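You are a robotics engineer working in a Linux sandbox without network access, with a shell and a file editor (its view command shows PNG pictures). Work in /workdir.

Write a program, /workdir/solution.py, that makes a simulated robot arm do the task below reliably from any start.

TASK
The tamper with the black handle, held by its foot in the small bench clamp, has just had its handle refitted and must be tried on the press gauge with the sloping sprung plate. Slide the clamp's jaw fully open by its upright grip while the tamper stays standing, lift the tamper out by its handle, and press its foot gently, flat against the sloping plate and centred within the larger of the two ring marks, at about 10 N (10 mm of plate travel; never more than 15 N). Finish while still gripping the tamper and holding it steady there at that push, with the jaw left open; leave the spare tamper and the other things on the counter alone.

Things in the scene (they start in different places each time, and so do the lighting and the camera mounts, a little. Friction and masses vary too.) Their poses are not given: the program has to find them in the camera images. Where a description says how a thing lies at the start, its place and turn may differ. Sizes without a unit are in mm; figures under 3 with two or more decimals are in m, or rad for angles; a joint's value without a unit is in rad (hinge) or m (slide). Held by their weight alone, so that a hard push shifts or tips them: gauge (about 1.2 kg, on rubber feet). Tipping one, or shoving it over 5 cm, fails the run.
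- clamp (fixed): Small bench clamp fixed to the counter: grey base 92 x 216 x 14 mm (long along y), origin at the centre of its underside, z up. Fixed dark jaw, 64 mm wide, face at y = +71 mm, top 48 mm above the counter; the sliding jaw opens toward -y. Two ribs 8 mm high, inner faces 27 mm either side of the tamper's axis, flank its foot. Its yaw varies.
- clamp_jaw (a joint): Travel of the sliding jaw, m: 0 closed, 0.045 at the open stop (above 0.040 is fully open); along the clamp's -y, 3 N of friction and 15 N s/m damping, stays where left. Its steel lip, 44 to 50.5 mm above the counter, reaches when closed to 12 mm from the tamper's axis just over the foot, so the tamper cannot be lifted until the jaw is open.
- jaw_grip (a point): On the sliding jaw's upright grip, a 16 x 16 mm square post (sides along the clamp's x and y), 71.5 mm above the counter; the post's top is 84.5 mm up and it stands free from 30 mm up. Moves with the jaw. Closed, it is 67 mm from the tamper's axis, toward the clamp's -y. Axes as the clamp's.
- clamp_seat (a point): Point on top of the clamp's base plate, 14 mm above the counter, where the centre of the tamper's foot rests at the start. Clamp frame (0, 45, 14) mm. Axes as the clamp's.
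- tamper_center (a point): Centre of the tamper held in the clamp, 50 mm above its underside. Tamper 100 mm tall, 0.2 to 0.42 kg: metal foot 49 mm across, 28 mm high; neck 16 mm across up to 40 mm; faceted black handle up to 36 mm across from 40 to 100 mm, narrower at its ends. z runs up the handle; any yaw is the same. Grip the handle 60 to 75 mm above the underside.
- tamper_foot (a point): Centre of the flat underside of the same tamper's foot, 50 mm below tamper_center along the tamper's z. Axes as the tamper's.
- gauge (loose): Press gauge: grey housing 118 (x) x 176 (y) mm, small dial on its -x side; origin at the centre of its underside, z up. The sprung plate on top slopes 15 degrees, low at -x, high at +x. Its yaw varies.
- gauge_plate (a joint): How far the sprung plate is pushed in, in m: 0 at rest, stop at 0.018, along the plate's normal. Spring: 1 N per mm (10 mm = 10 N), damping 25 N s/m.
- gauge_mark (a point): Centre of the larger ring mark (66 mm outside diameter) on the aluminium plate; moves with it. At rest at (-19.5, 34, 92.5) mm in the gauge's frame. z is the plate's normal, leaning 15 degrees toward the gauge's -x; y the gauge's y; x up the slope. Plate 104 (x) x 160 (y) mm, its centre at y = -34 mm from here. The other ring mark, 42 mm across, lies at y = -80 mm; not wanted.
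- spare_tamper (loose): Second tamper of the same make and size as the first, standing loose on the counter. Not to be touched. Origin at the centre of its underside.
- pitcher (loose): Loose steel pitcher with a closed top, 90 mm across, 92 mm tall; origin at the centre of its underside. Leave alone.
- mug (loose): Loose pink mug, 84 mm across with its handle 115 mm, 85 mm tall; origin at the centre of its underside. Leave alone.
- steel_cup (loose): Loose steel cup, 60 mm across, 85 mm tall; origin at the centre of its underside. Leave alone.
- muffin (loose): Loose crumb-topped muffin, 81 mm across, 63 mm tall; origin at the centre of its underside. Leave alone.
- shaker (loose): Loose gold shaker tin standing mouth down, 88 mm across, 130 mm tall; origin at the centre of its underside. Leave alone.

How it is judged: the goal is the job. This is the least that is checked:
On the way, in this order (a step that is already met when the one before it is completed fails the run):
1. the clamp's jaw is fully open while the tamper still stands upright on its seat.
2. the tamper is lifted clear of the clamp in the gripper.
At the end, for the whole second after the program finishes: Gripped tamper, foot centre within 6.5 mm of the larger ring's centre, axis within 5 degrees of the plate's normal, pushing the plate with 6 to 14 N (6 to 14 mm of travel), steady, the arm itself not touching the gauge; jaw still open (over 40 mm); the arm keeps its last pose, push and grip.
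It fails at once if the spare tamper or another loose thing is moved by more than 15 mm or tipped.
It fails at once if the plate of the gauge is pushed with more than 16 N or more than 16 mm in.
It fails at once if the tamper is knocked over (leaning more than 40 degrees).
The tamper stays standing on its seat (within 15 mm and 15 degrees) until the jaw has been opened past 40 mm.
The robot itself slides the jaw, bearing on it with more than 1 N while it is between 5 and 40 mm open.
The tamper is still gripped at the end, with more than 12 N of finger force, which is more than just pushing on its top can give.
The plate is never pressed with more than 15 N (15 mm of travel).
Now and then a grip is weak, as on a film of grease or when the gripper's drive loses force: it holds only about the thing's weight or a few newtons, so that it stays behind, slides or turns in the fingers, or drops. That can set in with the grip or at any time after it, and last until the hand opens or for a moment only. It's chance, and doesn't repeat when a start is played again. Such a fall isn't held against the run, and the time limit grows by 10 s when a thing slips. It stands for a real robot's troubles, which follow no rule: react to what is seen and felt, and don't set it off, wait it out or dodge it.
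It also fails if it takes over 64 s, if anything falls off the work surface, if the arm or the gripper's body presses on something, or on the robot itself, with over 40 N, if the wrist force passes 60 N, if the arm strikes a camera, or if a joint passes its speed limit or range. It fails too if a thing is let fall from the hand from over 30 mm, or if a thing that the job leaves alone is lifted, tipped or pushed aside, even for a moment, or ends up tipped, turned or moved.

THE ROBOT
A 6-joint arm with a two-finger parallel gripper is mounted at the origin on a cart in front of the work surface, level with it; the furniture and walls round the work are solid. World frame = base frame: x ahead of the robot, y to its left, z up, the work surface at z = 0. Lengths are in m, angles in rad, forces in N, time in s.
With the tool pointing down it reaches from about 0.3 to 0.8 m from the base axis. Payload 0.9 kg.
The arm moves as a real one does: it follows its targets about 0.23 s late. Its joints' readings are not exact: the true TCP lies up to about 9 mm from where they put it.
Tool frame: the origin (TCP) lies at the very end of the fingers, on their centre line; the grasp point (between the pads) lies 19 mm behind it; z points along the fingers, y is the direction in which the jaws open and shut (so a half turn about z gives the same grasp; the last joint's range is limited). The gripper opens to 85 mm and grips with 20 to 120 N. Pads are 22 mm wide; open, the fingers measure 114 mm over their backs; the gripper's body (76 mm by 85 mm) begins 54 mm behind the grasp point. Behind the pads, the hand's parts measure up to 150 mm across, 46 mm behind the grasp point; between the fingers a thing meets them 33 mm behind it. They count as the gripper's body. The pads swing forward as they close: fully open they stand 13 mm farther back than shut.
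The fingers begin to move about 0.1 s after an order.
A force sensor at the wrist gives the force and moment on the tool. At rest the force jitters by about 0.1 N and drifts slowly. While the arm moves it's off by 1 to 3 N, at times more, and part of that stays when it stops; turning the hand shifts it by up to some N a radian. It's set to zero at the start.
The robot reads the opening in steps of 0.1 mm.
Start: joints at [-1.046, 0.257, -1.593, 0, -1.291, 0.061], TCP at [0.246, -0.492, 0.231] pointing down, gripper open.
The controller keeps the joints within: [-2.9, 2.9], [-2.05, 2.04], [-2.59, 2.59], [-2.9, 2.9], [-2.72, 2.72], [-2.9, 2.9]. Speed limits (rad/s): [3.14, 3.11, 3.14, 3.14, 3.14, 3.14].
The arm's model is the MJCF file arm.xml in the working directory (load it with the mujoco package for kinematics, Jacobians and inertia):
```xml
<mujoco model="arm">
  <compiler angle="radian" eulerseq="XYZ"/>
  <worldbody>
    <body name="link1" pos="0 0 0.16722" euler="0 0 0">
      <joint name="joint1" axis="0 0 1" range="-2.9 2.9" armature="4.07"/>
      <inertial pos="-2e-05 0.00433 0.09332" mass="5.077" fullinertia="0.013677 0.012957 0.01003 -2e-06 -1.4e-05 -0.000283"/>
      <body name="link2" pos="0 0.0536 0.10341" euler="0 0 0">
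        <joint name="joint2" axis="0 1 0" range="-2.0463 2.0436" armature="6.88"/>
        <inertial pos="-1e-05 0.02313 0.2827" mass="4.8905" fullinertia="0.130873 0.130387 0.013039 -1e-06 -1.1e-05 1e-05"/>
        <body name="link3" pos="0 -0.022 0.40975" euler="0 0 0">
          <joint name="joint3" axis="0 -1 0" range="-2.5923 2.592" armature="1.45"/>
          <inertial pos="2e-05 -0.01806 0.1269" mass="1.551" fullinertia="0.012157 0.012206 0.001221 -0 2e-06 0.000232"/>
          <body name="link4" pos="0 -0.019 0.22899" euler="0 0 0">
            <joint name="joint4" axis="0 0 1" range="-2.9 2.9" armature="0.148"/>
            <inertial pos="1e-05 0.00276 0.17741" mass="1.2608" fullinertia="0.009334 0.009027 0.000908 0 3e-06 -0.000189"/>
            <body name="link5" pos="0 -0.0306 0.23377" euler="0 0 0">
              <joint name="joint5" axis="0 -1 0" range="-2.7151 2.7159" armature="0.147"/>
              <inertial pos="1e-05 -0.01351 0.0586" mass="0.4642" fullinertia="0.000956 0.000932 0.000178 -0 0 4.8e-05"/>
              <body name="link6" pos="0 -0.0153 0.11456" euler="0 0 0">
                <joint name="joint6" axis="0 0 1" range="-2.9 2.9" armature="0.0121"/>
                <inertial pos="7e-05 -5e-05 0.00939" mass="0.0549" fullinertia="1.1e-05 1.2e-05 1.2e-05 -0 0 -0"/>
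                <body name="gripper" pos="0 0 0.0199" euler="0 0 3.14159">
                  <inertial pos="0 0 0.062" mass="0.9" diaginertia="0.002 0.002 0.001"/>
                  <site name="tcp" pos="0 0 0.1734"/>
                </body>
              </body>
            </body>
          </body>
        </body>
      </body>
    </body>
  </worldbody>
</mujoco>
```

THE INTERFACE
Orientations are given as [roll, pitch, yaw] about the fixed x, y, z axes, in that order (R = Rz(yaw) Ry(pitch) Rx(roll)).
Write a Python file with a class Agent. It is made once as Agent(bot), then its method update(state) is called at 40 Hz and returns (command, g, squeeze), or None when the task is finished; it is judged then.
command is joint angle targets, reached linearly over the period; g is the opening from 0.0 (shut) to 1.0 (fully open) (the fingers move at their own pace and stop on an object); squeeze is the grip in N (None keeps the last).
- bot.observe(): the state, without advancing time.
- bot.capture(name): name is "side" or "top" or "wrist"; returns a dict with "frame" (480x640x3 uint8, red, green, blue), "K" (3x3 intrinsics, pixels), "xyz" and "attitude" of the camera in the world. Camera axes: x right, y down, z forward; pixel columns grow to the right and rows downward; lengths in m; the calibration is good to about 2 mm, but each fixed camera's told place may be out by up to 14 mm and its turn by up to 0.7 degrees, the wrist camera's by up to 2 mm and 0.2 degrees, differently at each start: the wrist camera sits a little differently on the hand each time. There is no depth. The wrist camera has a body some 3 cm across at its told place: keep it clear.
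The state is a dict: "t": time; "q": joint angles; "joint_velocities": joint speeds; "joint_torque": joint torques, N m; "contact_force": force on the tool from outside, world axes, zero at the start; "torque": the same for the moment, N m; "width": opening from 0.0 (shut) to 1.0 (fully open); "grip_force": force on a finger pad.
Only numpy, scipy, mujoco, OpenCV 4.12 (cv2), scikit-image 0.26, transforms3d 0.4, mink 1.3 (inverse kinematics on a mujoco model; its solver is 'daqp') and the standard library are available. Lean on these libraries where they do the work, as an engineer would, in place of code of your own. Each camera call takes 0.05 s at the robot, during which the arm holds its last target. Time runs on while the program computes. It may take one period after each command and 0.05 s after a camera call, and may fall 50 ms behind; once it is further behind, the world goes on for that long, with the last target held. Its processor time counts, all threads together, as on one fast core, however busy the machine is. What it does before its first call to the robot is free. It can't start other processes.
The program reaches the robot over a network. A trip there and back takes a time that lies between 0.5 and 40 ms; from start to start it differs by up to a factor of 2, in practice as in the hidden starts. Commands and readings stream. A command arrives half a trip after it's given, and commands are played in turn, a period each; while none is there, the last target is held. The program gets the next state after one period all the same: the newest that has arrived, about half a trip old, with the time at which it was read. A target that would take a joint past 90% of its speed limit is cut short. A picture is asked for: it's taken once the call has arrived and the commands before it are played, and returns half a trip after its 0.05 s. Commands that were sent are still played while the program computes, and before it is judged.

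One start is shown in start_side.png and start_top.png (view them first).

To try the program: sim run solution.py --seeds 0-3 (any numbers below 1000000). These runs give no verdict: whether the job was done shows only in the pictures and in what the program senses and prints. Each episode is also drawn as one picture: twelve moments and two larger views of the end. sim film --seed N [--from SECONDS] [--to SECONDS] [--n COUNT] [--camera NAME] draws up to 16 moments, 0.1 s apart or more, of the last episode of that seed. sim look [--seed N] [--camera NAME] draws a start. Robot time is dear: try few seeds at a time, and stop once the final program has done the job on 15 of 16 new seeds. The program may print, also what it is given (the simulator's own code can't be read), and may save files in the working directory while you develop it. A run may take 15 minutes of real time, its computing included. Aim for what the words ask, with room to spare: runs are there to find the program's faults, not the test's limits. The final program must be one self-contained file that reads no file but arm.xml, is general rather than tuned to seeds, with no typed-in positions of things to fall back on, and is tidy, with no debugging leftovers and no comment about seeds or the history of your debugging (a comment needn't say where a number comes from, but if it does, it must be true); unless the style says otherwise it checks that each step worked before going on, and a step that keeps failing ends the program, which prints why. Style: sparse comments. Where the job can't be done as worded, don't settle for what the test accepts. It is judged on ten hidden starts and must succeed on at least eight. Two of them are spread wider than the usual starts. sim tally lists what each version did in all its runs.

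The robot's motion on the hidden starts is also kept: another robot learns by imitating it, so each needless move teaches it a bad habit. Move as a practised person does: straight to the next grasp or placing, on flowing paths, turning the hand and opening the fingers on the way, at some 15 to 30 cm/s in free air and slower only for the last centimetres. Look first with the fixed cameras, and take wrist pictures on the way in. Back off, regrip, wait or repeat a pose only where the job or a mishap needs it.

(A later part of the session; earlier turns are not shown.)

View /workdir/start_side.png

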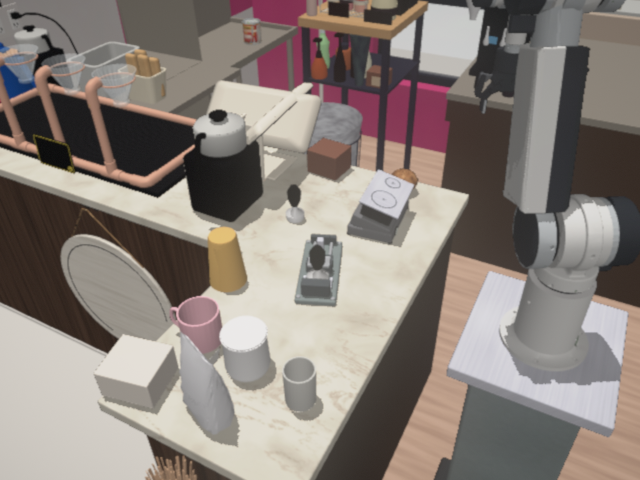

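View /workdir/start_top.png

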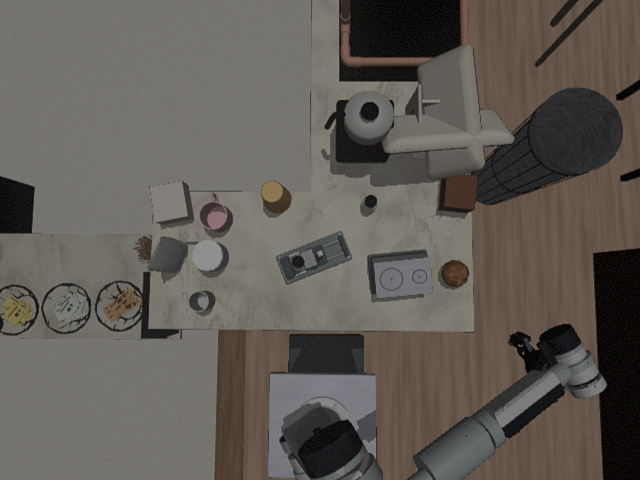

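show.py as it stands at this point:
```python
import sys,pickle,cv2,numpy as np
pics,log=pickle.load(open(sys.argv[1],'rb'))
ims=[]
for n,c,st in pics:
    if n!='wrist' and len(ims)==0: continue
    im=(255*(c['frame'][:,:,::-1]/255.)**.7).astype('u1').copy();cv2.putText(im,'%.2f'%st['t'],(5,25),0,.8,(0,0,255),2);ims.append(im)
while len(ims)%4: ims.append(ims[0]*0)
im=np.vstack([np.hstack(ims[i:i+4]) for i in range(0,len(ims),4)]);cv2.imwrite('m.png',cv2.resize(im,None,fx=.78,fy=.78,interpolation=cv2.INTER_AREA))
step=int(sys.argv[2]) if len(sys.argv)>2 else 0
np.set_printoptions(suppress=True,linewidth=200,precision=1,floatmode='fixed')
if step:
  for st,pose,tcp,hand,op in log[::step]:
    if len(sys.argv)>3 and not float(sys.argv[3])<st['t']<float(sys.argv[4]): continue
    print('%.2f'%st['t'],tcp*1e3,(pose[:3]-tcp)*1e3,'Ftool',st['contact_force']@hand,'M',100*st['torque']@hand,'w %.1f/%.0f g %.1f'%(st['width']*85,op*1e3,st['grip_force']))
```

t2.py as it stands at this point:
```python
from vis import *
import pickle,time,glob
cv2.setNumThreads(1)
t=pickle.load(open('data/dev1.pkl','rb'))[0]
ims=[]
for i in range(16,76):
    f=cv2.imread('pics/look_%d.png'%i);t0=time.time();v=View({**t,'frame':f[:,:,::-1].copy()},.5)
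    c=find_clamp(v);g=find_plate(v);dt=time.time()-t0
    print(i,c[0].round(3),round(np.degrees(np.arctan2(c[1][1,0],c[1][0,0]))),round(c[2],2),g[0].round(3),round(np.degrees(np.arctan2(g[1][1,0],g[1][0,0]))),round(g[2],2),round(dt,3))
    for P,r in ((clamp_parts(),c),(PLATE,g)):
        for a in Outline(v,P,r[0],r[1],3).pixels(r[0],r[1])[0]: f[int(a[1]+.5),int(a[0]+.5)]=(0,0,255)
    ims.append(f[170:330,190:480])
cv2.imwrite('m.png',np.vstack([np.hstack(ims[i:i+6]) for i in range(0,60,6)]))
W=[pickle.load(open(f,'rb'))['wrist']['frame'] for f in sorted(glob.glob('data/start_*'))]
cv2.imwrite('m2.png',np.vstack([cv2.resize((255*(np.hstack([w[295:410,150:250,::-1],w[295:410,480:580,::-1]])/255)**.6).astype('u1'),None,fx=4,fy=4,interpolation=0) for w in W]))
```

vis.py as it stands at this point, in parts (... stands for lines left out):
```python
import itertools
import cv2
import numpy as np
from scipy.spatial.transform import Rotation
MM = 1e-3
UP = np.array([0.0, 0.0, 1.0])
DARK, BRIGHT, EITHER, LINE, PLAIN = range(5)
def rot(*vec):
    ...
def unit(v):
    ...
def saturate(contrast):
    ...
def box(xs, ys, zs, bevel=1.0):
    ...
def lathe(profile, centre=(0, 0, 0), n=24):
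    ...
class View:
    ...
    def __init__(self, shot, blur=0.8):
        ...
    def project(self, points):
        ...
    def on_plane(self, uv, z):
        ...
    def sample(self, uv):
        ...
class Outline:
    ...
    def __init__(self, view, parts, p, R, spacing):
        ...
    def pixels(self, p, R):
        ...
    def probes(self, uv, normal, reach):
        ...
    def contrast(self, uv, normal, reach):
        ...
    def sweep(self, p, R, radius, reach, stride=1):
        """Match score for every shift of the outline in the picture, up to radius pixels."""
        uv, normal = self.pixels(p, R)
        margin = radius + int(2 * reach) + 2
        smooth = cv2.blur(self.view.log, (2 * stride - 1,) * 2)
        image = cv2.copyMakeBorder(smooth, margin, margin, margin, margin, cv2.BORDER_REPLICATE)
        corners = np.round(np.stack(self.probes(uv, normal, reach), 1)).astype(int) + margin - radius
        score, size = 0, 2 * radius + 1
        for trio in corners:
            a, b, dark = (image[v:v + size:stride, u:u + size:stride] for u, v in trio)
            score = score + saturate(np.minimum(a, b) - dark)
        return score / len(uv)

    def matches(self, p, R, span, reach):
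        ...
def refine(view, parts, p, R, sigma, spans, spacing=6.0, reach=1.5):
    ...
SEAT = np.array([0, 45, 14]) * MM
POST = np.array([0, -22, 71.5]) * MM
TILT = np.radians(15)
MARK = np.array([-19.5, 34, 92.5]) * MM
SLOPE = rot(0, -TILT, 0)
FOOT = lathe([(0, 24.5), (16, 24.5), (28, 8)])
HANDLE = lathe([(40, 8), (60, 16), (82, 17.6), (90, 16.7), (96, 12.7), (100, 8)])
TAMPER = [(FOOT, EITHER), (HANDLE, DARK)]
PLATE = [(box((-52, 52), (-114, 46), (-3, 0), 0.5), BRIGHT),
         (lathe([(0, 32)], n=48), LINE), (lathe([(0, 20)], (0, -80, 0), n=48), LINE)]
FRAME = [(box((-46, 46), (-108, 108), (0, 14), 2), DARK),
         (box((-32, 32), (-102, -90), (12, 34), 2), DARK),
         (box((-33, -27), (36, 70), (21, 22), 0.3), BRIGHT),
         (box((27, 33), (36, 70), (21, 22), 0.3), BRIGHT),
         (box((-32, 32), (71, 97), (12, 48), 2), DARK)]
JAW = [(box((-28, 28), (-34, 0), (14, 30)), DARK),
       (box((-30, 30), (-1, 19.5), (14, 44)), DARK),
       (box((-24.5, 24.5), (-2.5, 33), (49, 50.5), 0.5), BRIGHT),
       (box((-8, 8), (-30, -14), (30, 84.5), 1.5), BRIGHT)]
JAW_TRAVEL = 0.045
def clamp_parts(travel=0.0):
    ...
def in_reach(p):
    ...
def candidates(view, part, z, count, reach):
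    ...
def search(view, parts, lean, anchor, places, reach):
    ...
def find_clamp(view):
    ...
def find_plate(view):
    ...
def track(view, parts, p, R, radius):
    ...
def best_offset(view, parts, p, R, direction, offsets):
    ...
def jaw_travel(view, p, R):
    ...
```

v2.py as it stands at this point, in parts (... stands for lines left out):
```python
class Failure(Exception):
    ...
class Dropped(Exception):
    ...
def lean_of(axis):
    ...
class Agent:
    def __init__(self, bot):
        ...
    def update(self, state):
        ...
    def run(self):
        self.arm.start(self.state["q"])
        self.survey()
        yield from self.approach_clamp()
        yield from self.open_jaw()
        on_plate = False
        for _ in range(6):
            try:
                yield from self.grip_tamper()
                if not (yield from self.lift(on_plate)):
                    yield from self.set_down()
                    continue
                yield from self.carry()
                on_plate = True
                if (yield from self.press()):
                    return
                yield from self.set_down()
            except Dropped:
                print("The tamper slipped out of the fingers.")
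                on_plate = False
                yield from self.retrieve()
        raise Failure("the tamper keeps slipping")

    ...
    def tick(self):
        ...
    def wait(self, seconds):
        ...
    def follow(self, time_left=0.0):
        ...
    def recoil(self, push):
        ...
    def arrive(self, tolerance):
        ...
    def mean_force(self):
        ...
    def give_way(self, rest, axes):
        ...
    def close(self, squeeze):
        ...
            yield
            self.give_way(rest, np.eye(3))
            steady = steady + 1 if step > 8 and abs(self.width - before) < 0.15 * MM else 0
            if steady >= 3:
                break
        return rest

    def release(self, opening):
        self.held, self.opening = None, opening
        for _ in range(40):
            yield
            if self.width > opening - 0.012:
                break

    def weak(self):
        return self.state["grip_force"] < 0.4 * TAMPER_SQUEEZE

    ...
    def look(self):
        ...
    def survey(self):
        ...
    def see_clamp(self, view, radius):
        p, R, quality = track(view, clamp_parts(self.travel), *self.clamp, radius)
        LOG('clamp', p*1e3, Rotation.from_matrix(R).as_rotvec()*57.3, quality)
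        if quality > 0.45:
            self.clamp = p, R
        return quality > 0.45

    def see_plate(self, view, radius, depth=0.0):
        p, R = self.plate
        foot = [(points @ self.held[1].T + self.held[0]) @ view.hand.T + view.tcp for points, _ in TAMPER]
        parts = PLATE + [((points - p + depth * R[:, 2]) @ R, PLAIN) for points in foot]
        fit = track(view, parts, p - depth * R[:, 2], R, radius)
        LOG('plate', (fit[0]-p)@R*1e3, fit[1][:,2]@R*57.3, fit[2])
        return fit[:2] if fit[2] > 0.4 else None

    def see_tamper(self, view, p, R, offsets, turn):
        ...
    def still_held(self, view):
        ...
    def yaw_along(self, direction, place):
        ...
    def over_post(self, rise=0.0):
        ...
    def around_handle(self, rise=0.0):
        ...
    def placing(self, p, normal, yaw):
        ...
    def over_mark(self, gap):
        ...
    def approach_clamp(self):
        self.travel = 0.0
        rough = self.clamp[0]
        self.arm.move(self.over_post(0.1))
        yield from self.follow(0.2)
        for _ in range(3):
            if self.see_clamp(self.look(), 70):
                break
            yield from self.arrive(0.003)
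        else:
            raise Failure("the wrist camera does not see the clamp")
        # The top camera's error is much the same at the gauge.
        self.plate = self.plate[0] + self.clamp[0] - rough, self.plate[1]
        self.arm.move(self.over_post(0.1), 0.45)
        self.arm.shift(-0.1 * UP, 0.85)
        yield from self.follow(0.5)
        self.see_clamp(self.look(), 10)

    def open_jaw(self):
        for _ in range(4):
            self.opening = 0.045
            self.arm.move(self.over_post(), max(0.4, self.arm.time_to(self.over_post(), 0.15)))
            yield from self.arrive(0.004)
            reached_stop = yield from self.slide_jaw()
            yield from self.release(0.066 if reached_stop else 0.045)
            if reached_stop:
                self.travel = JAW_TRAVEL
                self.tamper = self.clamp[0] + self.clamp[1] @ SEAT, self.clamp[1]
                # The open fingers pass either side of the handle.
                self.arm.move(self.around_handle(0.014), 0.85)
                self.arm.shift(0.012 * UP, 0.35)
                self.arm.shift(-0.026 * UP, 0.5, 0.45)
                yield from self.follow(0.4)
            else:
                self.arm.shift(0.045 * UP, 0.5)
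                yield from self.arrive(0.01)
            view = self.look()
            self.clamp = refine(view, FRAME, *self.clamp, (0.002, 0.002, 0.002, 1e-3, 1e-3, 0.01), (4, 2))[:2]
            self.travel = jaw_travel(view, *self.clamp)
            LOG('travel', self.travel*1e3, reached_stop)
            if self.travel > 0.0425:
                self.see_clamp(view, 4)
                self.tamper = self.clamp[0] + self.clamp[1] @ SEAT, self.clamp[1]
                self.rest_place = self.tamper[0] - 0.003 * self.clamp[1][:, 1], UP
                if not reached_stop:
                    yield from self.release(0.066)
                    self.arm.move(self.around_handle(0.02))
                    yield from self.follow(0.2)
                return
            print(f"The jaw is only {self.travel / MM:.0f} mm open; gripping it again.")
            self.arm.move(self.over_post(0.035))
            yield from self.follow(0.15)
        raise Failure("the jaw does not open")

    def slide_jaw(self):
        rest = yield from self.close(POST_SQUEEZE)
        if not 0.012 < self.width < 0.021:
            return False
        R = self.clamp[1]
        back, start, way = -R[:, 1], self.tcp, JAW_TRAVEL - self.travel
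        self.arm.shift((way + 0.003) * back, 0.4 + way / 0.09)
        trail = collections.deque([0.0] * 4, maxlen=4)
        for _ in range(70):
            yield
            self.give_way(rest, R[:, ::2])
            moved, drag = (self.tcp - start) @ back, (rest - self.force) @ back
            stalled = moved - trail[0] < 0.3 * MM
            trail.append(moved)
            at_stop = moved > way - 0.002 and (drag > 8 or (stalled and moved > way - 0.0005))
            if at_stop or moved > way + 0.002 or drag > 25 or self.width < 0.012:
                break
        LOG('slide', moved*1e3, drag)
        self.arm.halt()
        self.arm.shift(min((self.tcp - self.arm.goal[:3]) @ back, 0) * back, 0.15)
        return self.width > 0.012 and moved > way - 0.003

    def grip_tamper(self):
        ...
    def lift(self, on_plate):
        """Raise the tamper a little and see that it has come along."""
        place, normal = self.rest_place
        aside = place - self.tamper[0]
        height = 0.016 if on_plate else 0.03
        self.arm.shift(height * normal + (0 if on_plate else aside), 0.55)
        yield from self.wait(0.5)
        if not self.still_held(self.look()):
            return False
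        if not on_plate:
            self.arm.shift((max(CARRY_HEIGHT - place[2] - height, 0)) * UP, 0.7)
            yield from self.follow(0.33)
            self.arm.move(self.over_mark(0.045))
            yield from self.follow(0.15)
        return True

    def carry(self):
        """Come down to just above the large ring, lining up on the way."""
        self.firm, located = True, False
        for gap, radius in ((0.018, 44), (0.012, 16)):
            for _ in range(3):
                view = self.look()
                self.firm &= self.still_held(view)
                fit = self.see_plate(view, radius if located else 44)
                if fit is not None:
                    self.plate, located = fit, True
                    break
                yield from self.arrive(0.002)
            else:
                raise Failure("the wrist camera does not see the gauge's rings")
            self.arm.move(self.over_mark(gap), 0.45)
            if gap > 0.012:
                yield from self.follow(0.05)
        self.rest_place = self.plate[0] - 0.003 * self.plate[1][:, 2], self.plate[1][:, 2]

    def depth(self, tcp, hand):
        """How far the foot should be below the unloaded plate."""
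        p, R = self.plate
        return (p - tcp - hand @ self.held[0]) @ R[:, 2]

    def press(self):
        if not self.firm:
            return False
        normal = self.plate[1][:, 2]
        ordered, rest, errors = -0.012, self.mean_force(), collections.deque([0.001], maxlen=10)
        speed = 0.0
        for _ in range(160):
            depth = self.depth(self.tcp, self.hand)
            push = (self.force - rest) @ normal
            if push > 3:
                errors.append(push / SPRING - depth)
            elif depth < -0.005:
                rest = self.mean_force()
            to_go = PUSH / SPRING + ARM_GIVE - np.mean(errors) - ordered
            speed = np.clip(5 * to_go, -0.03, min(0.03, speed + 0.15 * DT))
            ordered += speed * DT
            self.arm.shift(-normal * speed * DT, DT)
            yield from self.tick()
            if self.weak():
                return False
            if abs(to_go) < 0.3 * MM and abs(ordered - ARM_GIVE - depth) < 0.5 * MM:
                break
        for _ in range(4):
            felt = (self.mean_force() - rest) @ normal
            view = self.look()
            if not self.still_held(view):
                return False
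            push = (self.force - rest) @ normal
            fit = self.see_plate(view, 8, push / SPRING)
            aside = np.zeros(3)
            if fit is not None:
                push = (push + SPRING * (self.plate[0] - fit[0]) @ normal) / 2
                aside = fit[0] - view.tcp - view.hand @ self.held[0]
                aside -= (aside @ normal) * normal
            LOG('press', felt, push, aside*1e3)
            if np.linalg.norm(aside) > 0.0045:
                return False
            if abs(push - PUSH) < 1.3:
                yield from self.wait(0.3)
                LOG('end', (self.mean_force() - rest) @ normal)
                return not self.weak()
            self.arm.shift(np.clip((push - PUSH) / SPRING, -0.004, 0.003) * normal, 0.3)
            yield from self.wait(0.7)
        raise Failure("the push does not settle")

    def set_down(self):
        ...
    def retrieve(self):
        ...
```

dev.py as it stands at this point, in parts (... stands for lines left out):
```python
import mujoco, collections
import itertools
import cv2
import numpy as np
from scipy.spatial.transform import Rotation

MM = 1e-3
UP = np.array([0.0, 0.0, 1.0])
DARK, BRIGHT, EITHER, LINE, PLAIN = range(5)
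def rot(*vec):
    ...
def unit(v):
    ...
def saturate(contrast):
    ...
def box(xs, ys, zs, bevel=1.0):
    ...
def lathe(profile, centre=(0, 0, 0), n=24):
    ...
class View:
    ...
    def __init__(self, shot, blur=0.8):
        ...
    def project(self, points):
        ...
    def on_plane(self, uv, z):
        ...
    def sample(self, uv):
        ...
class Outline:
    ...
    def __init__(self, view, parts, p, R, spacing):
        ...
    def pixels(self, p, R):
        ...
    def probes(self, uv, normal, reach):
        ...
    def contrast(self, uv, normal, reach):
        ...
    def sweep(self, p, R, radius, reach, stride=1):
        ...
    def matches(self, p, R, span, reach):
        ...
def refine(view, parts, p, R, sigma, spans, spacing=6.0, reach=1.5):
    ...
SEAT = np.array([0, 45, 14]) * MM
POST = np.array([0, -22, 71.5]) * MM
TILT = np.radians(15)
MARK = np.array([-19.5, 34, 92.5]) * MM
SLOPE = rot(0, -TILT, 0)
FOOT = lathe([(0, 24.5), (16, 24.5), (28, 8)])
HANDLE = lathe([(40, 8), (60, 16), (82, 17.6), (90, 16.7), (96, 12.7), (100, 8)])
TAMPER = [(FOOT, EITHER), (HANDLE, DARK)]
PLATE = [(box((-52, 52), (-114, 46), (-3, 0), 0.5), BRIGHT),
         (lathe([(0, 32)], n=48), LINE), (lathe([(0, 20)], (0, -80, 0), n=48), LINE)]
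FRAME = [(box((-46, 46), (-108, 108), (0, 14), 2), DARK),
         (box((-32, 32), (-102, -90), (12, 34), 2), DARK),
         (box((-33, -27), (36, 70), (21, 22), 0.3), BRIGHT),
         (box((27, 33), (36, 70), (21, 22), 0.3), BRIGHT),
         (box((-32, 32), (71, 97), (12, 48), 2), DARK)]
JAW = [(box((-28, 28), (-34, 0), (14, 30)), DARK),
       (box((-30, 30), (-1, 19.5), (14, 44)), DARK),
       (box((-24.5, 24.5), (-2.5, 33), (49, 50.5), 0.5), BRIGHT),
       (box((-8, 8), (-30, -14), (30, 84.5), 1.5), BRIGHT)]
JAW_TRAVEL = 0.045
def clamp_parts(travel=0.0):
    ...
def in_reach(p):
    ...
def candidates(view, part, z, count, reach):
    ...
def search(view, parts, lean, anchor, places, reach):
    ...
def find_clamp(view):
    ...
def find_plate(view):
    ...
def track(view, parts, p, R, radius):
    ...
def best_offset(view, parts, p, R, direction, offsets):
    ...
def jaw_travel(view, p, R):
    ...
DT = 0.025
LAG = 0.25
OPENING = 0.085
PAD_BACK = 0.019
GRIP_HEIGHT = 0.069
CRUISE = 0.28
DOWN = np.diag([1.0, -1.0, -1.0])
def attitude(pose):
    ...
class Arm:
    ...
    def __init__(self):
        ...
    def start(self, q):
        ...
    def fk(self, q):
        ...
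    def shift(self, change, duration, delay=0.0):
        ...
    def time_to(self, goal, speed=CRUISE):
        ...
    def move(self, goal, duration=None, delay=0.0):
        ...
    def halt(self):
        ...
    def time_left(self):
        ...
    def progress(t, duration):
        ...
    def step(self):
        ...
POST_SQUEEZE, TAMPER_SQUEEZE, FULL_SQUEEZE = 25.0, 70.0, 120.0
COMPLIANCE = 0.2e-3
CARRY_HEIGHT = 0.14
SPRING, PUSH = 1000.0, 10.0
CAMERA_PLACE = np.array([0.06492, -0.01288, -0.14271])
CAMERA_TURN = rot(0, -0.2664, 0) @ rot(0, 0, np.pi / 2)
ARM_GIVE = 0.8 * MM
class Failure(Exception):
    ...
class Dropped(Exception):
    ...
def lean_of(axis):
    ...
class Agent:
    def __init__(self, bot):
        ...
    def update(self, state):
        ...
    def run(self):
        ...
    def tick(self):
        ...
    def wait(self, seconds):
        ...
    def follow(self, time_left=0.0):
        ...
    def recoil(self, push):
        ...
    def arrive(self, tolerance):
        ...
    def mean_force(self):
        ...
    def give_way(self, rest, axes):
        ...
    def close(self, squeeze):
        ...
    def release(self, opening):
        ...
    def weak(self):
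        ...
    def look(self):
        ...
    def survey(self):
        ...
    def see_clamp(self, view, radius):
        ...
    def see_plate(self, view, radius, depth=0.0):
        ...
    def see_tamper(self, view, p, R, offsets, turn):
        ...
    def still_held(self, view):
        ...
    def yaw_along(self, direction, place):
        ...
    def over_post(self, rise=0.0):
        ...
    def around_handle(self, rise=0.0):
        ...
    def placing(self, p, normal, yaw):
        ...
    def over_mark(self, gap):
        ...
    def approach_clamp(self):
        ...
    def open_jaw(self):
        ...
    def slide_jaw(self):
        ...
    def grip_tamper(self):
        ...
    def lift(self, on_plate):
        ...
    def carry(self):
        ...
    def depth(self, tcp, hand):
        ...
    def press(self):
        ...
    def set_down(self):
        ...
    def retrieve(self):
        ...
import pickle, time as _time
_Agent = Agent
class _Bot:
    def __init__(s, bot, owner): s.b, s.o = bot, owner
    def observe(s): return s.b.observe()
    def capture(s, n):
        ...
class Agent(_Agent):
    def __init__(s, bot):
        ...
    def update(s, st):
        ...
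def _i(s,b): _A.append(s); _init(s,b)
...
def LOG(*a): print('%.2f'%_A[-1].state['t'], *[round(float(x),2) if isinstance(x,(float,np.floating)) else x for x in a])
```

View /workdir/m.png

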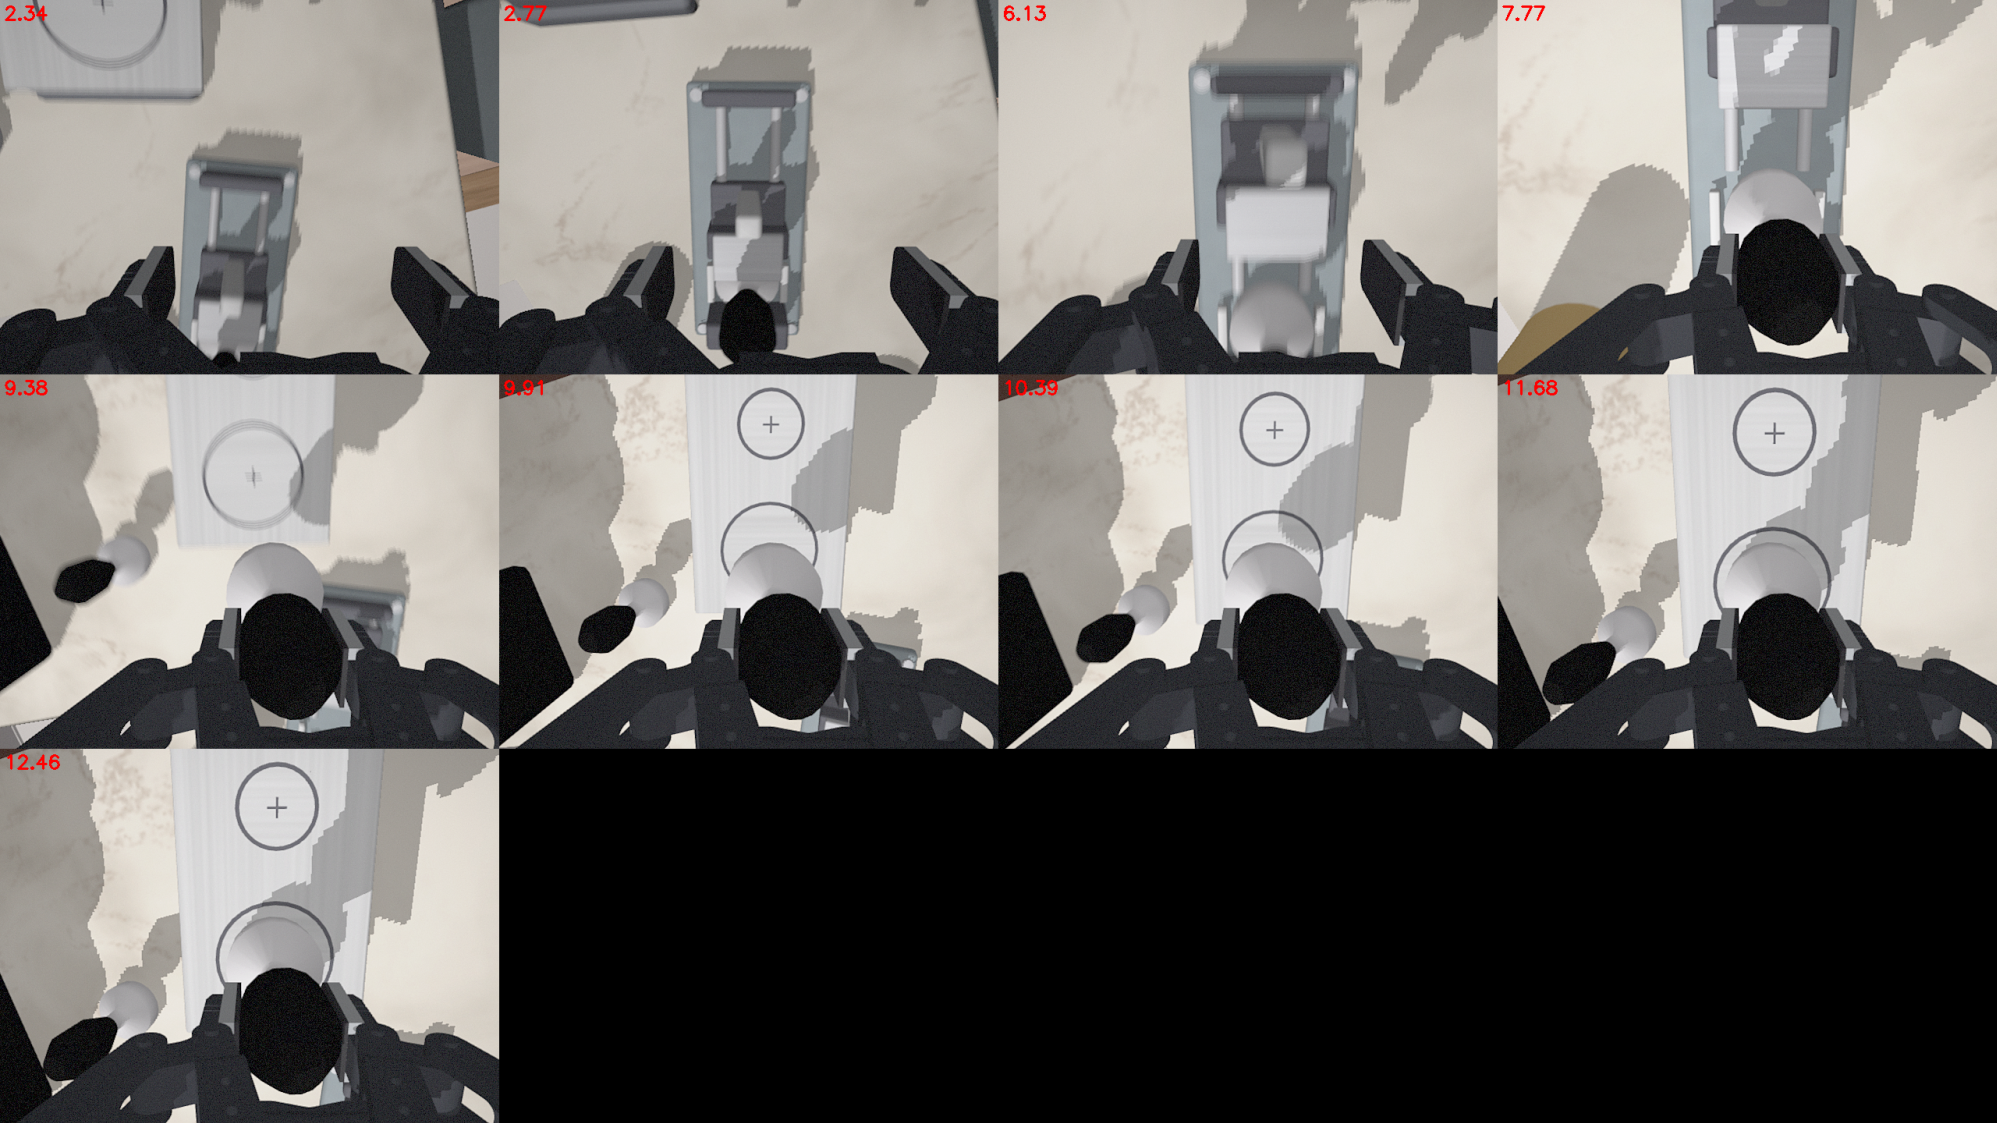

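```bash
cd /workdir; cat > weak.py <<'E'
import pickle,glob,numpy as np,sys
for f in sorted(glob.glob('data/run_*'))[int(sys.argv[1]):]:
    pics,log=pickle.load(open(f,'rb'))
    t=np.array([l[0]['t'] for l in log]);g=np.array([l[0]['grip_force'] for l in log]);w=np.array([l[0]['width']*85 for l in log]);o=np.array([l[4] for l in log])
    out=[]
    for lo,hi in ((14,17),(30,36)):
        m=(o==0)&(w>lo)&(w<hi);m&=np.roll(m,3)
        if m.any(): out.append('g %.1f..%.1f w %.1f..%.1f'%(g[m].min(),g[m].max(),w[m].min(),w[m].max()))
    print(f,out)
E
python weak.py 0; python show.py data/run_1799218288304329414.pkl 2 7.2 9.8
```

```text
data/run_1799217813840897807.pkl ['g 33.1..35.7 w 15.5..15.5', 'g 67.4..70.9 w 33.2..33.4']
data/run_1799218174889943437.pkl ['g 24.2..27.7 w 15.7..15.7', 'g 67.9..70.6 w 33.2..33.4']
data/run_1799218175191584570.pkl ['g 31.0..34.4 w 15.5..15.5', 'g 67.2..70.8 w 33.4..33.4']
data/run_1799218250735160685.pkl ['g 29.5..31.1 w 15.5..15.5', 'g 67.8..70.6 w 33.2..33.4']
data/run_1799218250758086883.pkl ['g 27.2..31.0 w 15.5..15.7', 'g 69.1..70.6 w 33.4..33.4']
data/run_1799218250877185346.pkl ['g 24.8..27.0 w 15.7..15.7', 'g 67.8..70.5 w 33.4..33.4']
data/run_1799218250881006632.pkl ['g 27.4..29.7 w 15.5..15.5', 'g 68.0..70.7 w 33.2..33.4']
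data/run_1799218283452722465.pkl ['g 24.4..28.5 w 15.7..15.7', 'g 68.7..70.6 w 33.2..33.4']
data/run_1799218284777945854.pkl ['g 24.2..26.7 w 15.5..15.7', 'g 67.6..70.6 w 33.2..33.4']
data/run_1799218285799516456.pkl ['g 32.1..34.2 w 15.5..15.5', 'g 68.0..70.8 w 33.4..33.4']
data/run_1799218288304329414.pkl ['g 24.1..27.4 w 15.7..15.8', 'g 25.3..72.1 w 33.2..34.1']
data/run_1799218319873550247.pkl ['g 27.7..32.0 w 15.5..15.5', 'g 69.2..70.6 w 33.2..33.4']
data/run_1799218325008564116.pkl ['g 24.4..28.7 w 15.5..15.7', 'g 69.1..70.5 w 33.2..33.2']
7.22 [542.5 117.0  66.4] [-0.1  0.4 -0.5] Ftool [  1.4   3.2 -14.0] M [-65.2  31.7   4.4] w 33.5/0 g 67.6
7.28 [542.9 117.1  66.5] [-0.4  0.3 -0.6] Ftool [-0.3  0.1 -1.8] M [-1.5  9.2  2.9] w 33.4/0 g 69.2
7.33 [542.9 117.2  66.6] [-0.4  0.2 -0.4] Ftool [-0.3 -0.3 -1.8] M [ 1.8 13.4  3.4] w 33.4/0 g 69.2
7.38 [542.9 117.2  66.5] [-0.4  0.1  0.5] Ftool [-0.2 -0.2 -1.6] M [ 4.0 13.7  3.8] w 33.4/0 g 69.2
7.42 [542.9 117.2  66.6] [-0.5 -0.1  2.9] Ftool [-0.1  0.2 -1.9] M [-1.2 13.6  3.4] w 33.4/0 g 69.2
7.47 [542.9 117.2  66.5] [-0.6 -0.5  6.7] Ftool [-0.1  0.0 -1.9] M [ 2.6 15.3  4.1] w 33.4/0 g 69.2
7.53 [542.9 117.2  66.6] [-0.7 -1.0 11.7] Ftool [-0.0 -0.1 -1.9] M [ 2.5 14.8  3.9] w 33.4/0 g 69.2
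7.58 [542.9 117.2  66.6] [-0.9 -1.5 17.1] Ftool [-0.4 -0.4 -0.9] M [12.5 11.9  3.3] w 33.4/0 g 69.2
7.62 [542.2 117.0  66.8] [-0.3 -1.8 21.9] Ftool [-1.2 -0.4  2.8] M [ 2.3 -0.3  3.0] w 33.4/0 g 69.6
7.67 [541.0 116.7  68.4] [ 0.8 -1.8 24.1] Ftool [-0.8 -0.9  3.4] M [-3.5  3.0  4.6] w 33.4/0 g 69.6
7.72 [540.6 116.6  71.7] [ 1.1 -1.9 23.1] Ftool [-0.4  0.1  2.7] M [-2.8  1.2  3.8] w 33.4/0 g 69.6
7.78 [540.9 116.7  76.3] [ 0.7 -2.1 19.6] Ftool [-1.1 -0.8  2.6] M [-0.5  1.4  4.1] w 33.4/0 g 69.6
7.89 [541.8 116.9  86.5] [-0.2 -2.3  9.7] Ftool [-1.0  0.3  2.7] M [1.1 0.2 2.4] w 33.4/0 g 69.6
7.94 [541.9 116.8  89.4] [-0.3 -2.3  8.3] Ftool [-0.8 -0.1  1.2] M [-1.4 -0.9  4.3] w 33.4/0 g 69.6
7.99 [541.9 116.5  91.5] [-0.2 -1.9 10.0] Ftool [-0.4 -0.6  2.2] M [-0.7 -0.8  3.8] w 33.4/0 g 69.6
8.04 [541.7 116.0  93.0] [-0.1 -1.5 15.3] Ftool [-0.8 -0.2  2.8] M [-0.2  0.6  4.0] w 33.4/0 g 69.6
8.09 [541.5 115.6  94.5] [ 0.2 -1.0 23.3] Ftool [-1.8  0.0  2.8] M [-0.4  1.2  3.6] w 33.4/0 g 69.6
8.14 [541.3 115.2  96.8] [ 0.4 -0.6 33.0] Ftool [-2.1  0.3  3.5] M [0.0 0.9 4.1] w 33.4/0 g 69.6
8.19 [541.1 114.8 100.4] [ 0.6 -0.3 42.6] Ftool [-1.7  1.1  3.5] M [-0.4  1.7  5.1] w 33.4/0 g 69.6
8.24 [541.1 114.6 105.8] [ 0.6 -0.1 50.4] Ftool [-1.7  0.9  2.9] M [-0.0  1.7  4.1] w 33.4/0 g 69.6
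8.29 [541.3 114.5 113.2] [ 0.2 -0.5 55.0] Ftool [-1.2  0.4  2.7] M [-1.4  0.8  3.8] w 33.4/0 g 69.6
8.34 [541.6 114.5 122.2] [-1.0 -2.4 55.5] Ftool [-1.3 -0.2  2.5] M [0.5 0.2 3.7] w 33.4/0 g 69.6
8.39 [542.0 114.4 132.3] [-3.2 -6.3 52.1] Ftool [-2.3  1.1  2.9] M [1.4 0.4 5.2] w 33.4/0 g 69.6
8.44 [542.2 114.2 142.8] [ -6.2 -12.5  45.5] Ftool [-1.5 -0.2  2.2] M [ 0.7 -1.3  4.0] w 33.4/0 g 69.6
8.49 [542.2 113.4 152.9] [-10.1 -20.5  36.8] Ftool [-1.4 -1.2  2.3] M [ 2.7 -4.1  3.5] w 33.4/0 g 69.6
8.54 [541.6 111.6 162.0] [-14.3 -29.6  27.9] Ftool [-1.6 -0.3  2.9] M [ 1.9 -7.9  3.2] w 33.4/0 g 69.6
8.59 [540.5 108.4 169.9] [-18.7 -38.7  19.9] Ftool [-1.3  0.7  1.2] M [-6.8 -4.2  3.6] w 33.4/0 g 69.6
8.64 [539.9 103.9 177.1] [-23.7 -47.0  12.6] Ftool [-2.5  0.7  0.2] M [ 3.8 -9.4  4.7] w 33.4/0 g 69.6
8.69 [537.5  97.4 182.1] [-27.1 -53.2   7.5] Ftool [-2.4 -0.1  1.0] M [  5.3 -10.6   3.4] w 33.4/0 g 69.7
8.74 [532.9  88.9 185.4] [-28.1 -57.5   4.1] Ftool [-1.4  1.0  3.1] M [-6.5 -2.1  5.4] w 33.4/0 g 69.6
8.79 [528.3  79.2 187.6] [-29.2 -60.7   1.8] Ftool [-0.3 -0.0  3.8] M [-4.2 -2.6  3.9] w 33.4/0 g 69.6
8.84 [523.8  68.7 189.3] [-30.4 -62.9   0.1] Ftool [-1.7  1.3  3.3] M [-2.7 -1.3  3.2] w 33.4/0 g 69.6
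8.89 [519.0  57.4 190.5] [-31.2 -64.4  -1.2] Ftool [-1.6  2.5  3.1] M [-4.7  0.2  3.0] w 33.4/0 g 69.6
8.94 [513.9  45.6 191.3] [-31.8 -65.4  -2.1] Ftool [-1.2  1.8  3.1] M [-5.3  1.8  3.2] w 33.8/0 g 33.5
8.99 [508.7  33.4 191.9] [-32.3 -66.1  -2.8] Ftool [-2.7  0.0  4.6] M [3.5 1.8 3.3] w 33.5/0 g 72.1
9.04 [503.3  21.1 192.3] [-32.6 -66.5  -3.3] Ftool [-1.7  0.0  3.7] M [-10.1   2.8   3.4] w 33.2/0 g 69.6
9.09 [497.8   8.6 192.5] [-32.8 -66.8  -3.6] Ftool [-1.4  0.0  2.2] M [-8.2  4.8  2.9] w 33.2/0 g 69.6
9.14 [492.3  -4.1 192.6] [-33.0 -67.0  -3.8] Ftool [-2.7 -0.9  1.8] M [-10.9   4.8   3.8] w 33.2/0 g 69.6
9.19 [486.7 -16.7 192.7] [-33.1 -67.1  -3.9] Ftool [-1.4 -0.4  3.4] M [-12.9   4.4   4.3] w 33.2/0 g 69.6
9.24 [481.1 -29.5 192.7] [-33.1 -67.2  -4.0] Ftool [-0.7 -0.1  2.7] M [-12.6   6.4   3.6] w 33.2/0 g 69.6
9.29 [475.5 -42.2 192.6] [-33.2 -67.2  -4.0] Ftool [-0.1 -0.2  4.2] M [-13.7   4.4   2.7] w 33.2/0 g 69.6
9.34 [469.8 -55.0 192.5] [-33.2 -67.2  -4.0] Ftool [0.9 0.1 3.3] M [-15.7   6.5   3.8] w 33.2/0 g 69.6
9.39 [464.2 -67.8 192.4] [-33.2 -67.3  -4.0] Ftool [0.4 1.4 2.2] M [-18.0   4.9   3.9] w 33.2/0 g 69.6
9.44 [458.5 -80.5 192.3] [-33.0 -67.0  -4.0] Ftool [1.0 0.7 3.2] M [-19.7   4.9   2.5] w 33.2/0 g 69.6
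9.49 [452.8 -93.3 192.2] [-32.4 -65.6  -3.9] Ftool [2.0 1.1 2.9] M [-20.2   5.7   2.8] w 33.2/0 g 69.6
9.54 [ 447.1 -106.1  192.1] [-31.0 -62.4  -3.9] Ftool [-1.6  0.8  2.4] M [-21.2   4.7   2.1] w 33.2/0 g 69.6
9.59 [ 441.5 -118.7  191.9] [-28.5 -57.0  -3.8] Ftool [-0.1  0.7  3.0] M [-23.6   6.9   2.7] w 33.2/0 g 69.6
9.64 [ 436.0 -130.8  191.8] [-25.1 -49.5  -3.7] Ftool [-1.2  0.3  2.8] M [-25.2   7.7   1.5] w 33.2/0 g 69.6
9.77 [ 424.1 -156.6  191.5] [-14.3 -26.2  -3.7] Ftool [1.0 1.6 2.6] M [-32.2  11.0   1.5] w 33.2/0 g 69.6
```

```bash
cd /workdir; python - <<'E'
s=open('vis.py').read()
s=s.replace("(-3, 0), 0.5), BRIGHT)","(-3, 0), 0.5), EITHER)")
s=s.replace("""        for trio in corners:
            a, b, dark = (image[v:v + size:stride, u:u + size:stride] for u, v in trio)
            score = score + saturate(np.minimum(a, b) - dark)""","""        for trio, shade in zip(corners, self.shade):
            a, b, dark = (image[v:v + size:stride, u:u + size:stride] for u, v in trio)
            contrast = np.minimum(a, b) - dark
            score = score + saturate(0.7 * np.abs(contrast) if shade == EITHER else contrast)""")
open('vis.py','w').write(s)
s=open('v2.py').read()
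a=s.index("    def open_jaw");b=s.index("    def slide_jaw")
s=s[:a]+'''    def open_jaw(self):
        for _ in range(4):
            self.opening = 0.045
            self.arm.move(self.over_post(), max(0.4, self.arm.time_to(self.over_post(), 0.15)))
            yield from self.arrive(0.004)
            yield from self.slide_jaw()
            yield from self.release(0.066, 0.036)
            view = self.look()
            frame = refine(view, FRAME[:2], *self.clamp, (0.002, 0.002, 0.002, 1e-3, 1e-3, 0.01), (6, 3, 2))
            self.travel = jaw_travel(view, *frame[:2])
            LOG('travel', self.travel*1e3, (frame[0]-self.clamp[0])*1e3, frame[2])
            if self.travel > 0.043:
                return
            print(f"The jaw is only {self.travel / MM:.0f} mm open; gripping it again.")
        raise Failure("the jaw does not open")

    def cross_to_tamper(self):
        """Hop from the post to the tamper, the open fingers passing either side of the handle."""
        p, R = self.clamp
        self.tamper = p + R @ SEAT, R
        self.rest_place = self.tamper[0] - 0.003 * R[:, 1], R[:, 2]
        self.arm.move(self.around_handle(), 0.9)
        self.arm.shift(0.02 * UP, 0.4)
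        self.arm.shift(-0.02 * UP, 0.45, 0.45)

'''+s[b:]
s=s.replace("        yield from self.open_jaw()\n","        yield from self.open_jaw()\n        self.cross_to_tamper()\n")
s=s.replace("""            return False
        R = self.clamp[1]
        back""","""            return
        R = self.clamp[1]
        back""").replace("        return self.width > 0.012 and moved > way - 0.003\n","")
s=s.replace("""    def release(self, opening):
        self.held, self.opening = None, opening
        for _ in range(40):
            yield
            if self.width > opening - 0.012:""","""    def release(self, opening, enough=None):
        self.held, self.opening = None, opening
        for _ in range(40):
            yield
            if self.width > (enough or opening - 0.005):""")
a=s.index("    def carry");b=s.index("    def depth")
s=s[:a]+'''    def carry(self):
        """Come down to just above the large ring, lining up on the way."""
        view = self.look()
        self.firm = self.still_held(view)
        rough = self.see_plate(view, 44, 0.25)
        self.plate = rough or self.plate
        self.arm.move(self.over_mark(0.018 if rough else 0.03), 0.45)
        yield from self.follow(0.05)
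        for _ in range(3):
            view = self.look()
            self.firm &= self.still_held(view)
            fit = self.see_plate(view, 44, 0.45)
            if fit:
                break
            yield from self.arrive(0.001)
        else:
            raise Failure("the wrist camera does not see the gauge's rings")
        self.plate = fit
        self.rest_place = fit[0] - 0.003 * fit[1][:, 2], fit[1][:, 2]
        change = self.over_mark(0.012) - self.arm.goal
        self.arm.shift(change, 0.45)
        if np.linalg.norm(change[:3]) > 0.012:
            yield from self.follow()

'''+s[b:]
s=s.replace("def see_plate(self, view, radius, depth=0.0)","def see_plate(self, view, radius, needed, depth=0.0)").replace("if fit[2] > 0.4 else","if fit[2] > needed else").replace("self.see_plate(view, 8, push","self.see_plate(view, 8, 0.4, push")
s=s.replace("yield from self.follow(0.15)\n        return True","yield from self.follow(0.05)\n        return True")
s=s.replace("        yield from self.follow(0.2)\n        for _ in range(3):\n            if self.see_clamp","        yield from self.follow(0.15)\n        for _ in range(3):\n            if self.see_clamp")
open('v2.py','w').write(s)
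E
cat > inject.py <<'E'

import json
_B = Agent
class Agent(_B):
    """faults: [trigger, delay, duration or None (until the hand opens), kind]"""
    def __init__(s, bot):
        super().__init__(bot); s._f = None; s._on = None; s._done = False; s._t = {}
    def update(s, st):
        if s._f is None and hasattr(s, 'clamp'):
            F = json.load(open('/workdir/inject.json')); d = {k: np.hypot(*(np.array(eval(k)) - s.clamp[0][:2]*1e3)) for k in F}
            s._f = F[min(d, key=d.get)]; print('FAULT', s._f)
        st = dict(st); active = s._on is not None and not s._done
        if active and s._f[3] == 'grease' and s._w - .001 < st['width']*.085: st['grip_force'] = s.squeeze; st['width'] = s._w/.085
        r = super().update(st)
        if r is None or s._f is None: return r
        g = s.job; names = []
        while g is not None: names.append(g.gi_code.co_name); g = g.gi_yieldfrom
        for n in names: s._t.setdefault(n, st['t'])
        trig, delay, dur, kind = s._f[:4]
        if s._on is None and trig in s._t and st['t'] >= s._t[trig] + delay: s._on = st['t']; s._w = s.width; LOG('fault on')
        if s._on is not None and not s._done:
            if (dur and st['t'] > s._on + dur) or s.opening > 0: s._done = True; LOG('fault off')
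            else: r = r[0], (s._w + s._f[4]*1e-3)/.085, r[2]
        return r
E
cat > mk.sh <<'E'
(echo "import mujoco, collections"; cat vis.py ctl.py v2.py devtail.py) > dev.py; cat dev.py inject.py > devi.py
E
sh mk.sh; python t2.py | python -c "
import sys,re
for l in sys.stdin:
    a=re.findall(r'\] (-?\d+) ([\d.]+)',l)
    if float(a[0][1])<.85 or float(a[1][1])<.75 or abs(int(a[1][0]))>25: print(l,end='')"
cat > inject.json <<'E'
{"(426,-223)":["slide_jaw",1.0,null,"grease",2.0], "(439,-101)":["lift",0.0,null,"grease",2.5], "(566,-114)":["lift",1.65,0.4,"drive",4], "(523,96)":["lift",1.5,0.4,"drive",4], "(587,-10)":["press",0.9,null,"drive",1.5], "(553,104)":["lift",1.9,0.4,"drive",4]}
E
sim run devi.py --seeds 1,2,3,5,6,7
```

```text
23 [0.443 0.148 0.   ] 15 0.97 [ 0.48  -0.181  0.092] -4 0.74 0.089
25 [ 0.544  0.102 -0.   ] -15 0.88 [ 0.455 -0.147  0.092] 17 0.7 0.098
27 [ 0.487  0.089 -0.   ] -16 0.96 [ 0.431 -0.129  0.092] -16 0.74 0.089
37 [ 0.573 -0.134 -0.   ] 19 0.97 [0.444 0.126 0.092] 5 0.73 0.114
47 [0.475 0.028 0.   ] -12 0.97 [ 0.59  -0.087  0.092] -7 0.71 0.101
52 [ 0.525 -0.274  0.   ] 8 0.95 [0.475 0.232 0.092] -21 0.73 0.121
54 [ 0.577 -0.139  0.   ] 3 0.95 [0.524 0.147 0.092] -18 0.74 0.127
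seed 1: ran (15.77 s)
  peaks (forces smoothed over 0.04 s; joint_speed as a share of its limit): {'wrist_N': 20.85, 'joint_speed': 0.31}
  printed:
    /workdir/data/run_1799218466076463106.pkl
    FAULT ['slide_jaw', 1.0, None, 'grease', 2.0]
    1.47 clamp [ 425.45 -223.3     3.69] [-0.09 -0.14 -1.53] 0.75
    1.90 clamp [ 426.12 -223.15    3.25] [-0.13 -0.34 -1.51] 0.8
    3.75 fault on
    4.45 slide 47.12 -0.31
    4.45 fault off
    4.72 travel 25.0 [-0.21  1.21 -0.38] 0.73
    The jaw is only 25 mm open; gripping it again.
    6.92 slide 20.2 3.47
    7.20 travel 44.5 [-0.42  1.2  -0.43] 0.73
    8.88 grip 33.36 69.33
    9.38 held [-1.75 -0.51 51.49] [-1.19 -0.51  1.09] 0.92
    11.49 held [-1.77 -0.55 51.54] [-0.02 -0.04  0.04] 0.87
    11.49 plate [-1.65  7.4   0.12] [-0.02 -0.02 57.3 ] 0.76
    11.97 held [-1.73 -0.53 51.53] [ 0.03  0.02 -0.01] 0.9
    11.97 plate [-0.53  0.04  2.54] [-0.05 -0.14 57.3 ] 0.65
    14.07 held [-1.89 -0.49 51.71] [-0.16  0.04  0.18] 0.94
    14.07 plate [  0.15   0.11 -12.27] [-0.07  0.07 57.3 ] 0.62
    14.07 press 9.56 11.15 [-0.1  -0.35 -0.02]
    14.45 end 10.26
seed 2: ran (15.32 s)
  peaks (forces smoothed over 0.04 s; joint_speed as a share of its limit): {'wrist_N': 16.0, 'joint_speed': 0.35}
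  printed:
    /workdir/data/run_1799218466301578990.pkl
    FAULT ['lift', 0.0, None, 'grease', 2.5]
    1.86 clamp [ 439.25 -101.53    2.7 ] [-0.14 -0.08 15.42] 0.82
    2.28 clamp [ 439.5  -102.17    2.53] [-0.18 -0.32 15.44] 0.8
    4.83 slide 45.12 6.97
    5.10 travel 45.5 [-0.44  1.21 -0.54] 0.77
    6.75 grip 33.36 69.26
    6.75 fault on
    7.25 held [-1.54  0.54 66.58] [-0.96  0.54 16.07] 0.68
    7.25 held free [-2.86  0.9  65.38] [  1.52  -0.38 -57.28] 0.63
    The tamper is slipping; setting it down to grip it again.
    8.09 fault off
    8.52 set down [-0.02  2.96 -0.22] 0.72
    9.47 grip 33.36 69.24
    9.97 held [-0.45  0.98 51.41] [-0.58  0.98  1.41] 0.82
    11.66 held [-0.35  1.04 51.16] [ 0.1   0.06 -0.24] 0.84
    11.66 plate [-2.12  1.57 -0.36] [ 0.01 -0.17 57.3 ] 0.86
    12.13 held [-0.3   1.11 51.04] [ 0.05  0.07 -0.13] 0.82
    12.13 plate [ 0.11 -0.24 -0.61] [ 0.04  0.01 57.3 ] 0.75
    13.62 held [-0.35  1.04 51.08] [-0.06 -0.07  0.05] 0.82
    13.62 plate [ 0.19  0.08 -9.2 ] [ 0.02 -0.   57.3 ] 0.76
    13.62 press 9.27 9.38 [-0.23 -0.37 -0.07]
    14.00 end 9.52
seed 3: ran (12.91 s)
  peaks (forces smoothed over 0.04 s; joint_speed as a share of its limit): {'wrist_N': 14.65, 'joint_speed': 0.22}
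  printed:
    /workdir/data/run_1799218465945777149.pkl
    FAULT ['lift', 1.65, 0.4, 'drive', 4]
    2.02 clamp [ 566.45 -114.17    3.72] [-0.07 -0.11  8.13] 0.8
    2.45 clamp [ 566.75 -114.41    4.08] [-0.16 -0.37  8.05] 0.82
    5.26 slide 45.29 7.4
    5.53 travel 45.5 [-0.68  1.13 -0.16] 0.73
    7.22 grip 33.21 69.29
    7.72 held [-1.8   1.03 52.21] [-1.21  1.03  1.84] 0.78
    8.87 fault on
    9.29 fault off
    The tamper slipped out of the fingers.
    Stopped: dropped
seed 5: ran (12.93 s)
  peaks (forces smoothed over 0.04 s; joint_speed as a share of its limit): {'wrist_N': 21.53, 'joint_speed': 0.29}
  printed:
    /workdir/data/run_1799218466258866611.pkl
    FAULT ['lift', 1.5, 0.4, 'drive', 4]
    2.56 clamp [523.14  96.14   2.19] [ -0.07  -0.12 -11.77] 0.79
    2.98 clamp [522.99  95.92   2.36] [ -0.13  -0.4  -11.75] 0.79
    5.52 slide 45.43 9.15
    5.79 travel 45.5 [ 0.03  1.13 -0.48] 0.87
    7.46 grip 33.36 69.2
    7.96 held [-1.15  1.3  52.21] [-0.9   1.3   1.67] 0.75
    8.97 fault on
    9.40 fault off
    The tamper slipped out of the fingers.
    Stopped: dropped
seed 6: ran (15.47 s)
  peaks (forces smoothed over 0.04 s; joint_speed as a share of its limit): {'wrist_N': 17.12, 'joint_speed': 0.26}
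  printed:
    /workdir/data/run_1799218492470153370.pkl
    FAULT ['press', 0.9, None, 'drive', 1.5]
    2.33 clamp [587.63  -9.94   4.84] [-0.1  -0.09 -5.13] 0.76
    2.76 clamp [587.97 -10.17   5.01] [-0.17 -0.36 -5.27] 0.83
    5.53 slide 44.51 3.17
    5.80 travel 45.0 [-0.17  1.03 -0.78] 0.8
    7.44 grip 33.21 69.25
    7.94 held [-1.35  1.44 52.41] [-0.86  1.44  1.79] 0.8
    9.84 held [-1.37  1.47 52.37] [-0.01  0.03 -0.05] 0.82
    9.84 plate [-0.77 -0.94 -1.22] [-0.03 -0.07 57.3 ] 0.8
    10.31 held [-1.37  1.46 52.39] [-0.   -0.01  0.03] 0.82
    10.31 plate [-0.03 -0.41 -1.67] [-0.    0.11 57.3 ] 0.66
    11.22 fault on
    The tamper is slipping; setting it down to grip it again.
    11.97 fault off
    12.40 set down [-1.02 -1.44  6.55] 0.21
    The tamper slipped out of the fingers.
    Stopped: dropped
seed 7: ran (13.59 s)
  peaks (forces smoothed over 0.04 s; joint_speed as a share of its limit): {'wrist_N': 24.22, 'joint_speed': 0.25}
  printed:
    /workdir/data/run_1799218495180159184.pkl
    FAULT ['lift', 1.9, 0.4, 'drive', 4]
    2.63 clamp [553.38 104.6    3.63] [-0.08 -0.12  1.13] 0.81
    3.06 clamp [553.77 104.26   3.88] [-0.06 -0.34  1.  ] 0.8
    5.72 slide 45.37 7.95
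    6.00 travel 45.5 [ 0.2   1.04 -0.37] 0.78
    7.67 grip 33.21 69.18
    8.17 held [-1.83  0.35 52.5 ] [-1.45  0.35  1.94] 0.88
    9.58 fault on
    9.96 held [ 0.73 -0.24 55.4 ] [ 2.56 -0.59  2.9 ] 0.06
    9.96 held free [-2.85 -0.52 56.77] [  2.68   1.7  -57.21] 0.11
    9.96 plate [ 0.93 -1.12 -3.59] [-0.02 -0.11 57.3 ] 0.72
    10.06 fault off
    The tamper slipped out of the fingers.
    Stopped: dropped
seed 1 drawn, picture: /workdir/pics/film_24_1.png
seed 2 drawn, picture: /workdir/pics/film_24_2.png
seed 3 drawn, picture: /workdir/pics/film_24_3.png
seed 5 drawn, picture: /workdir/pics/film_24_5.png
seed 6 drawn, picture: /workdir/pics/film_24_6.png
seed 7 drawn, picture: /workdir/pics/film_24_7.png
6 run
```

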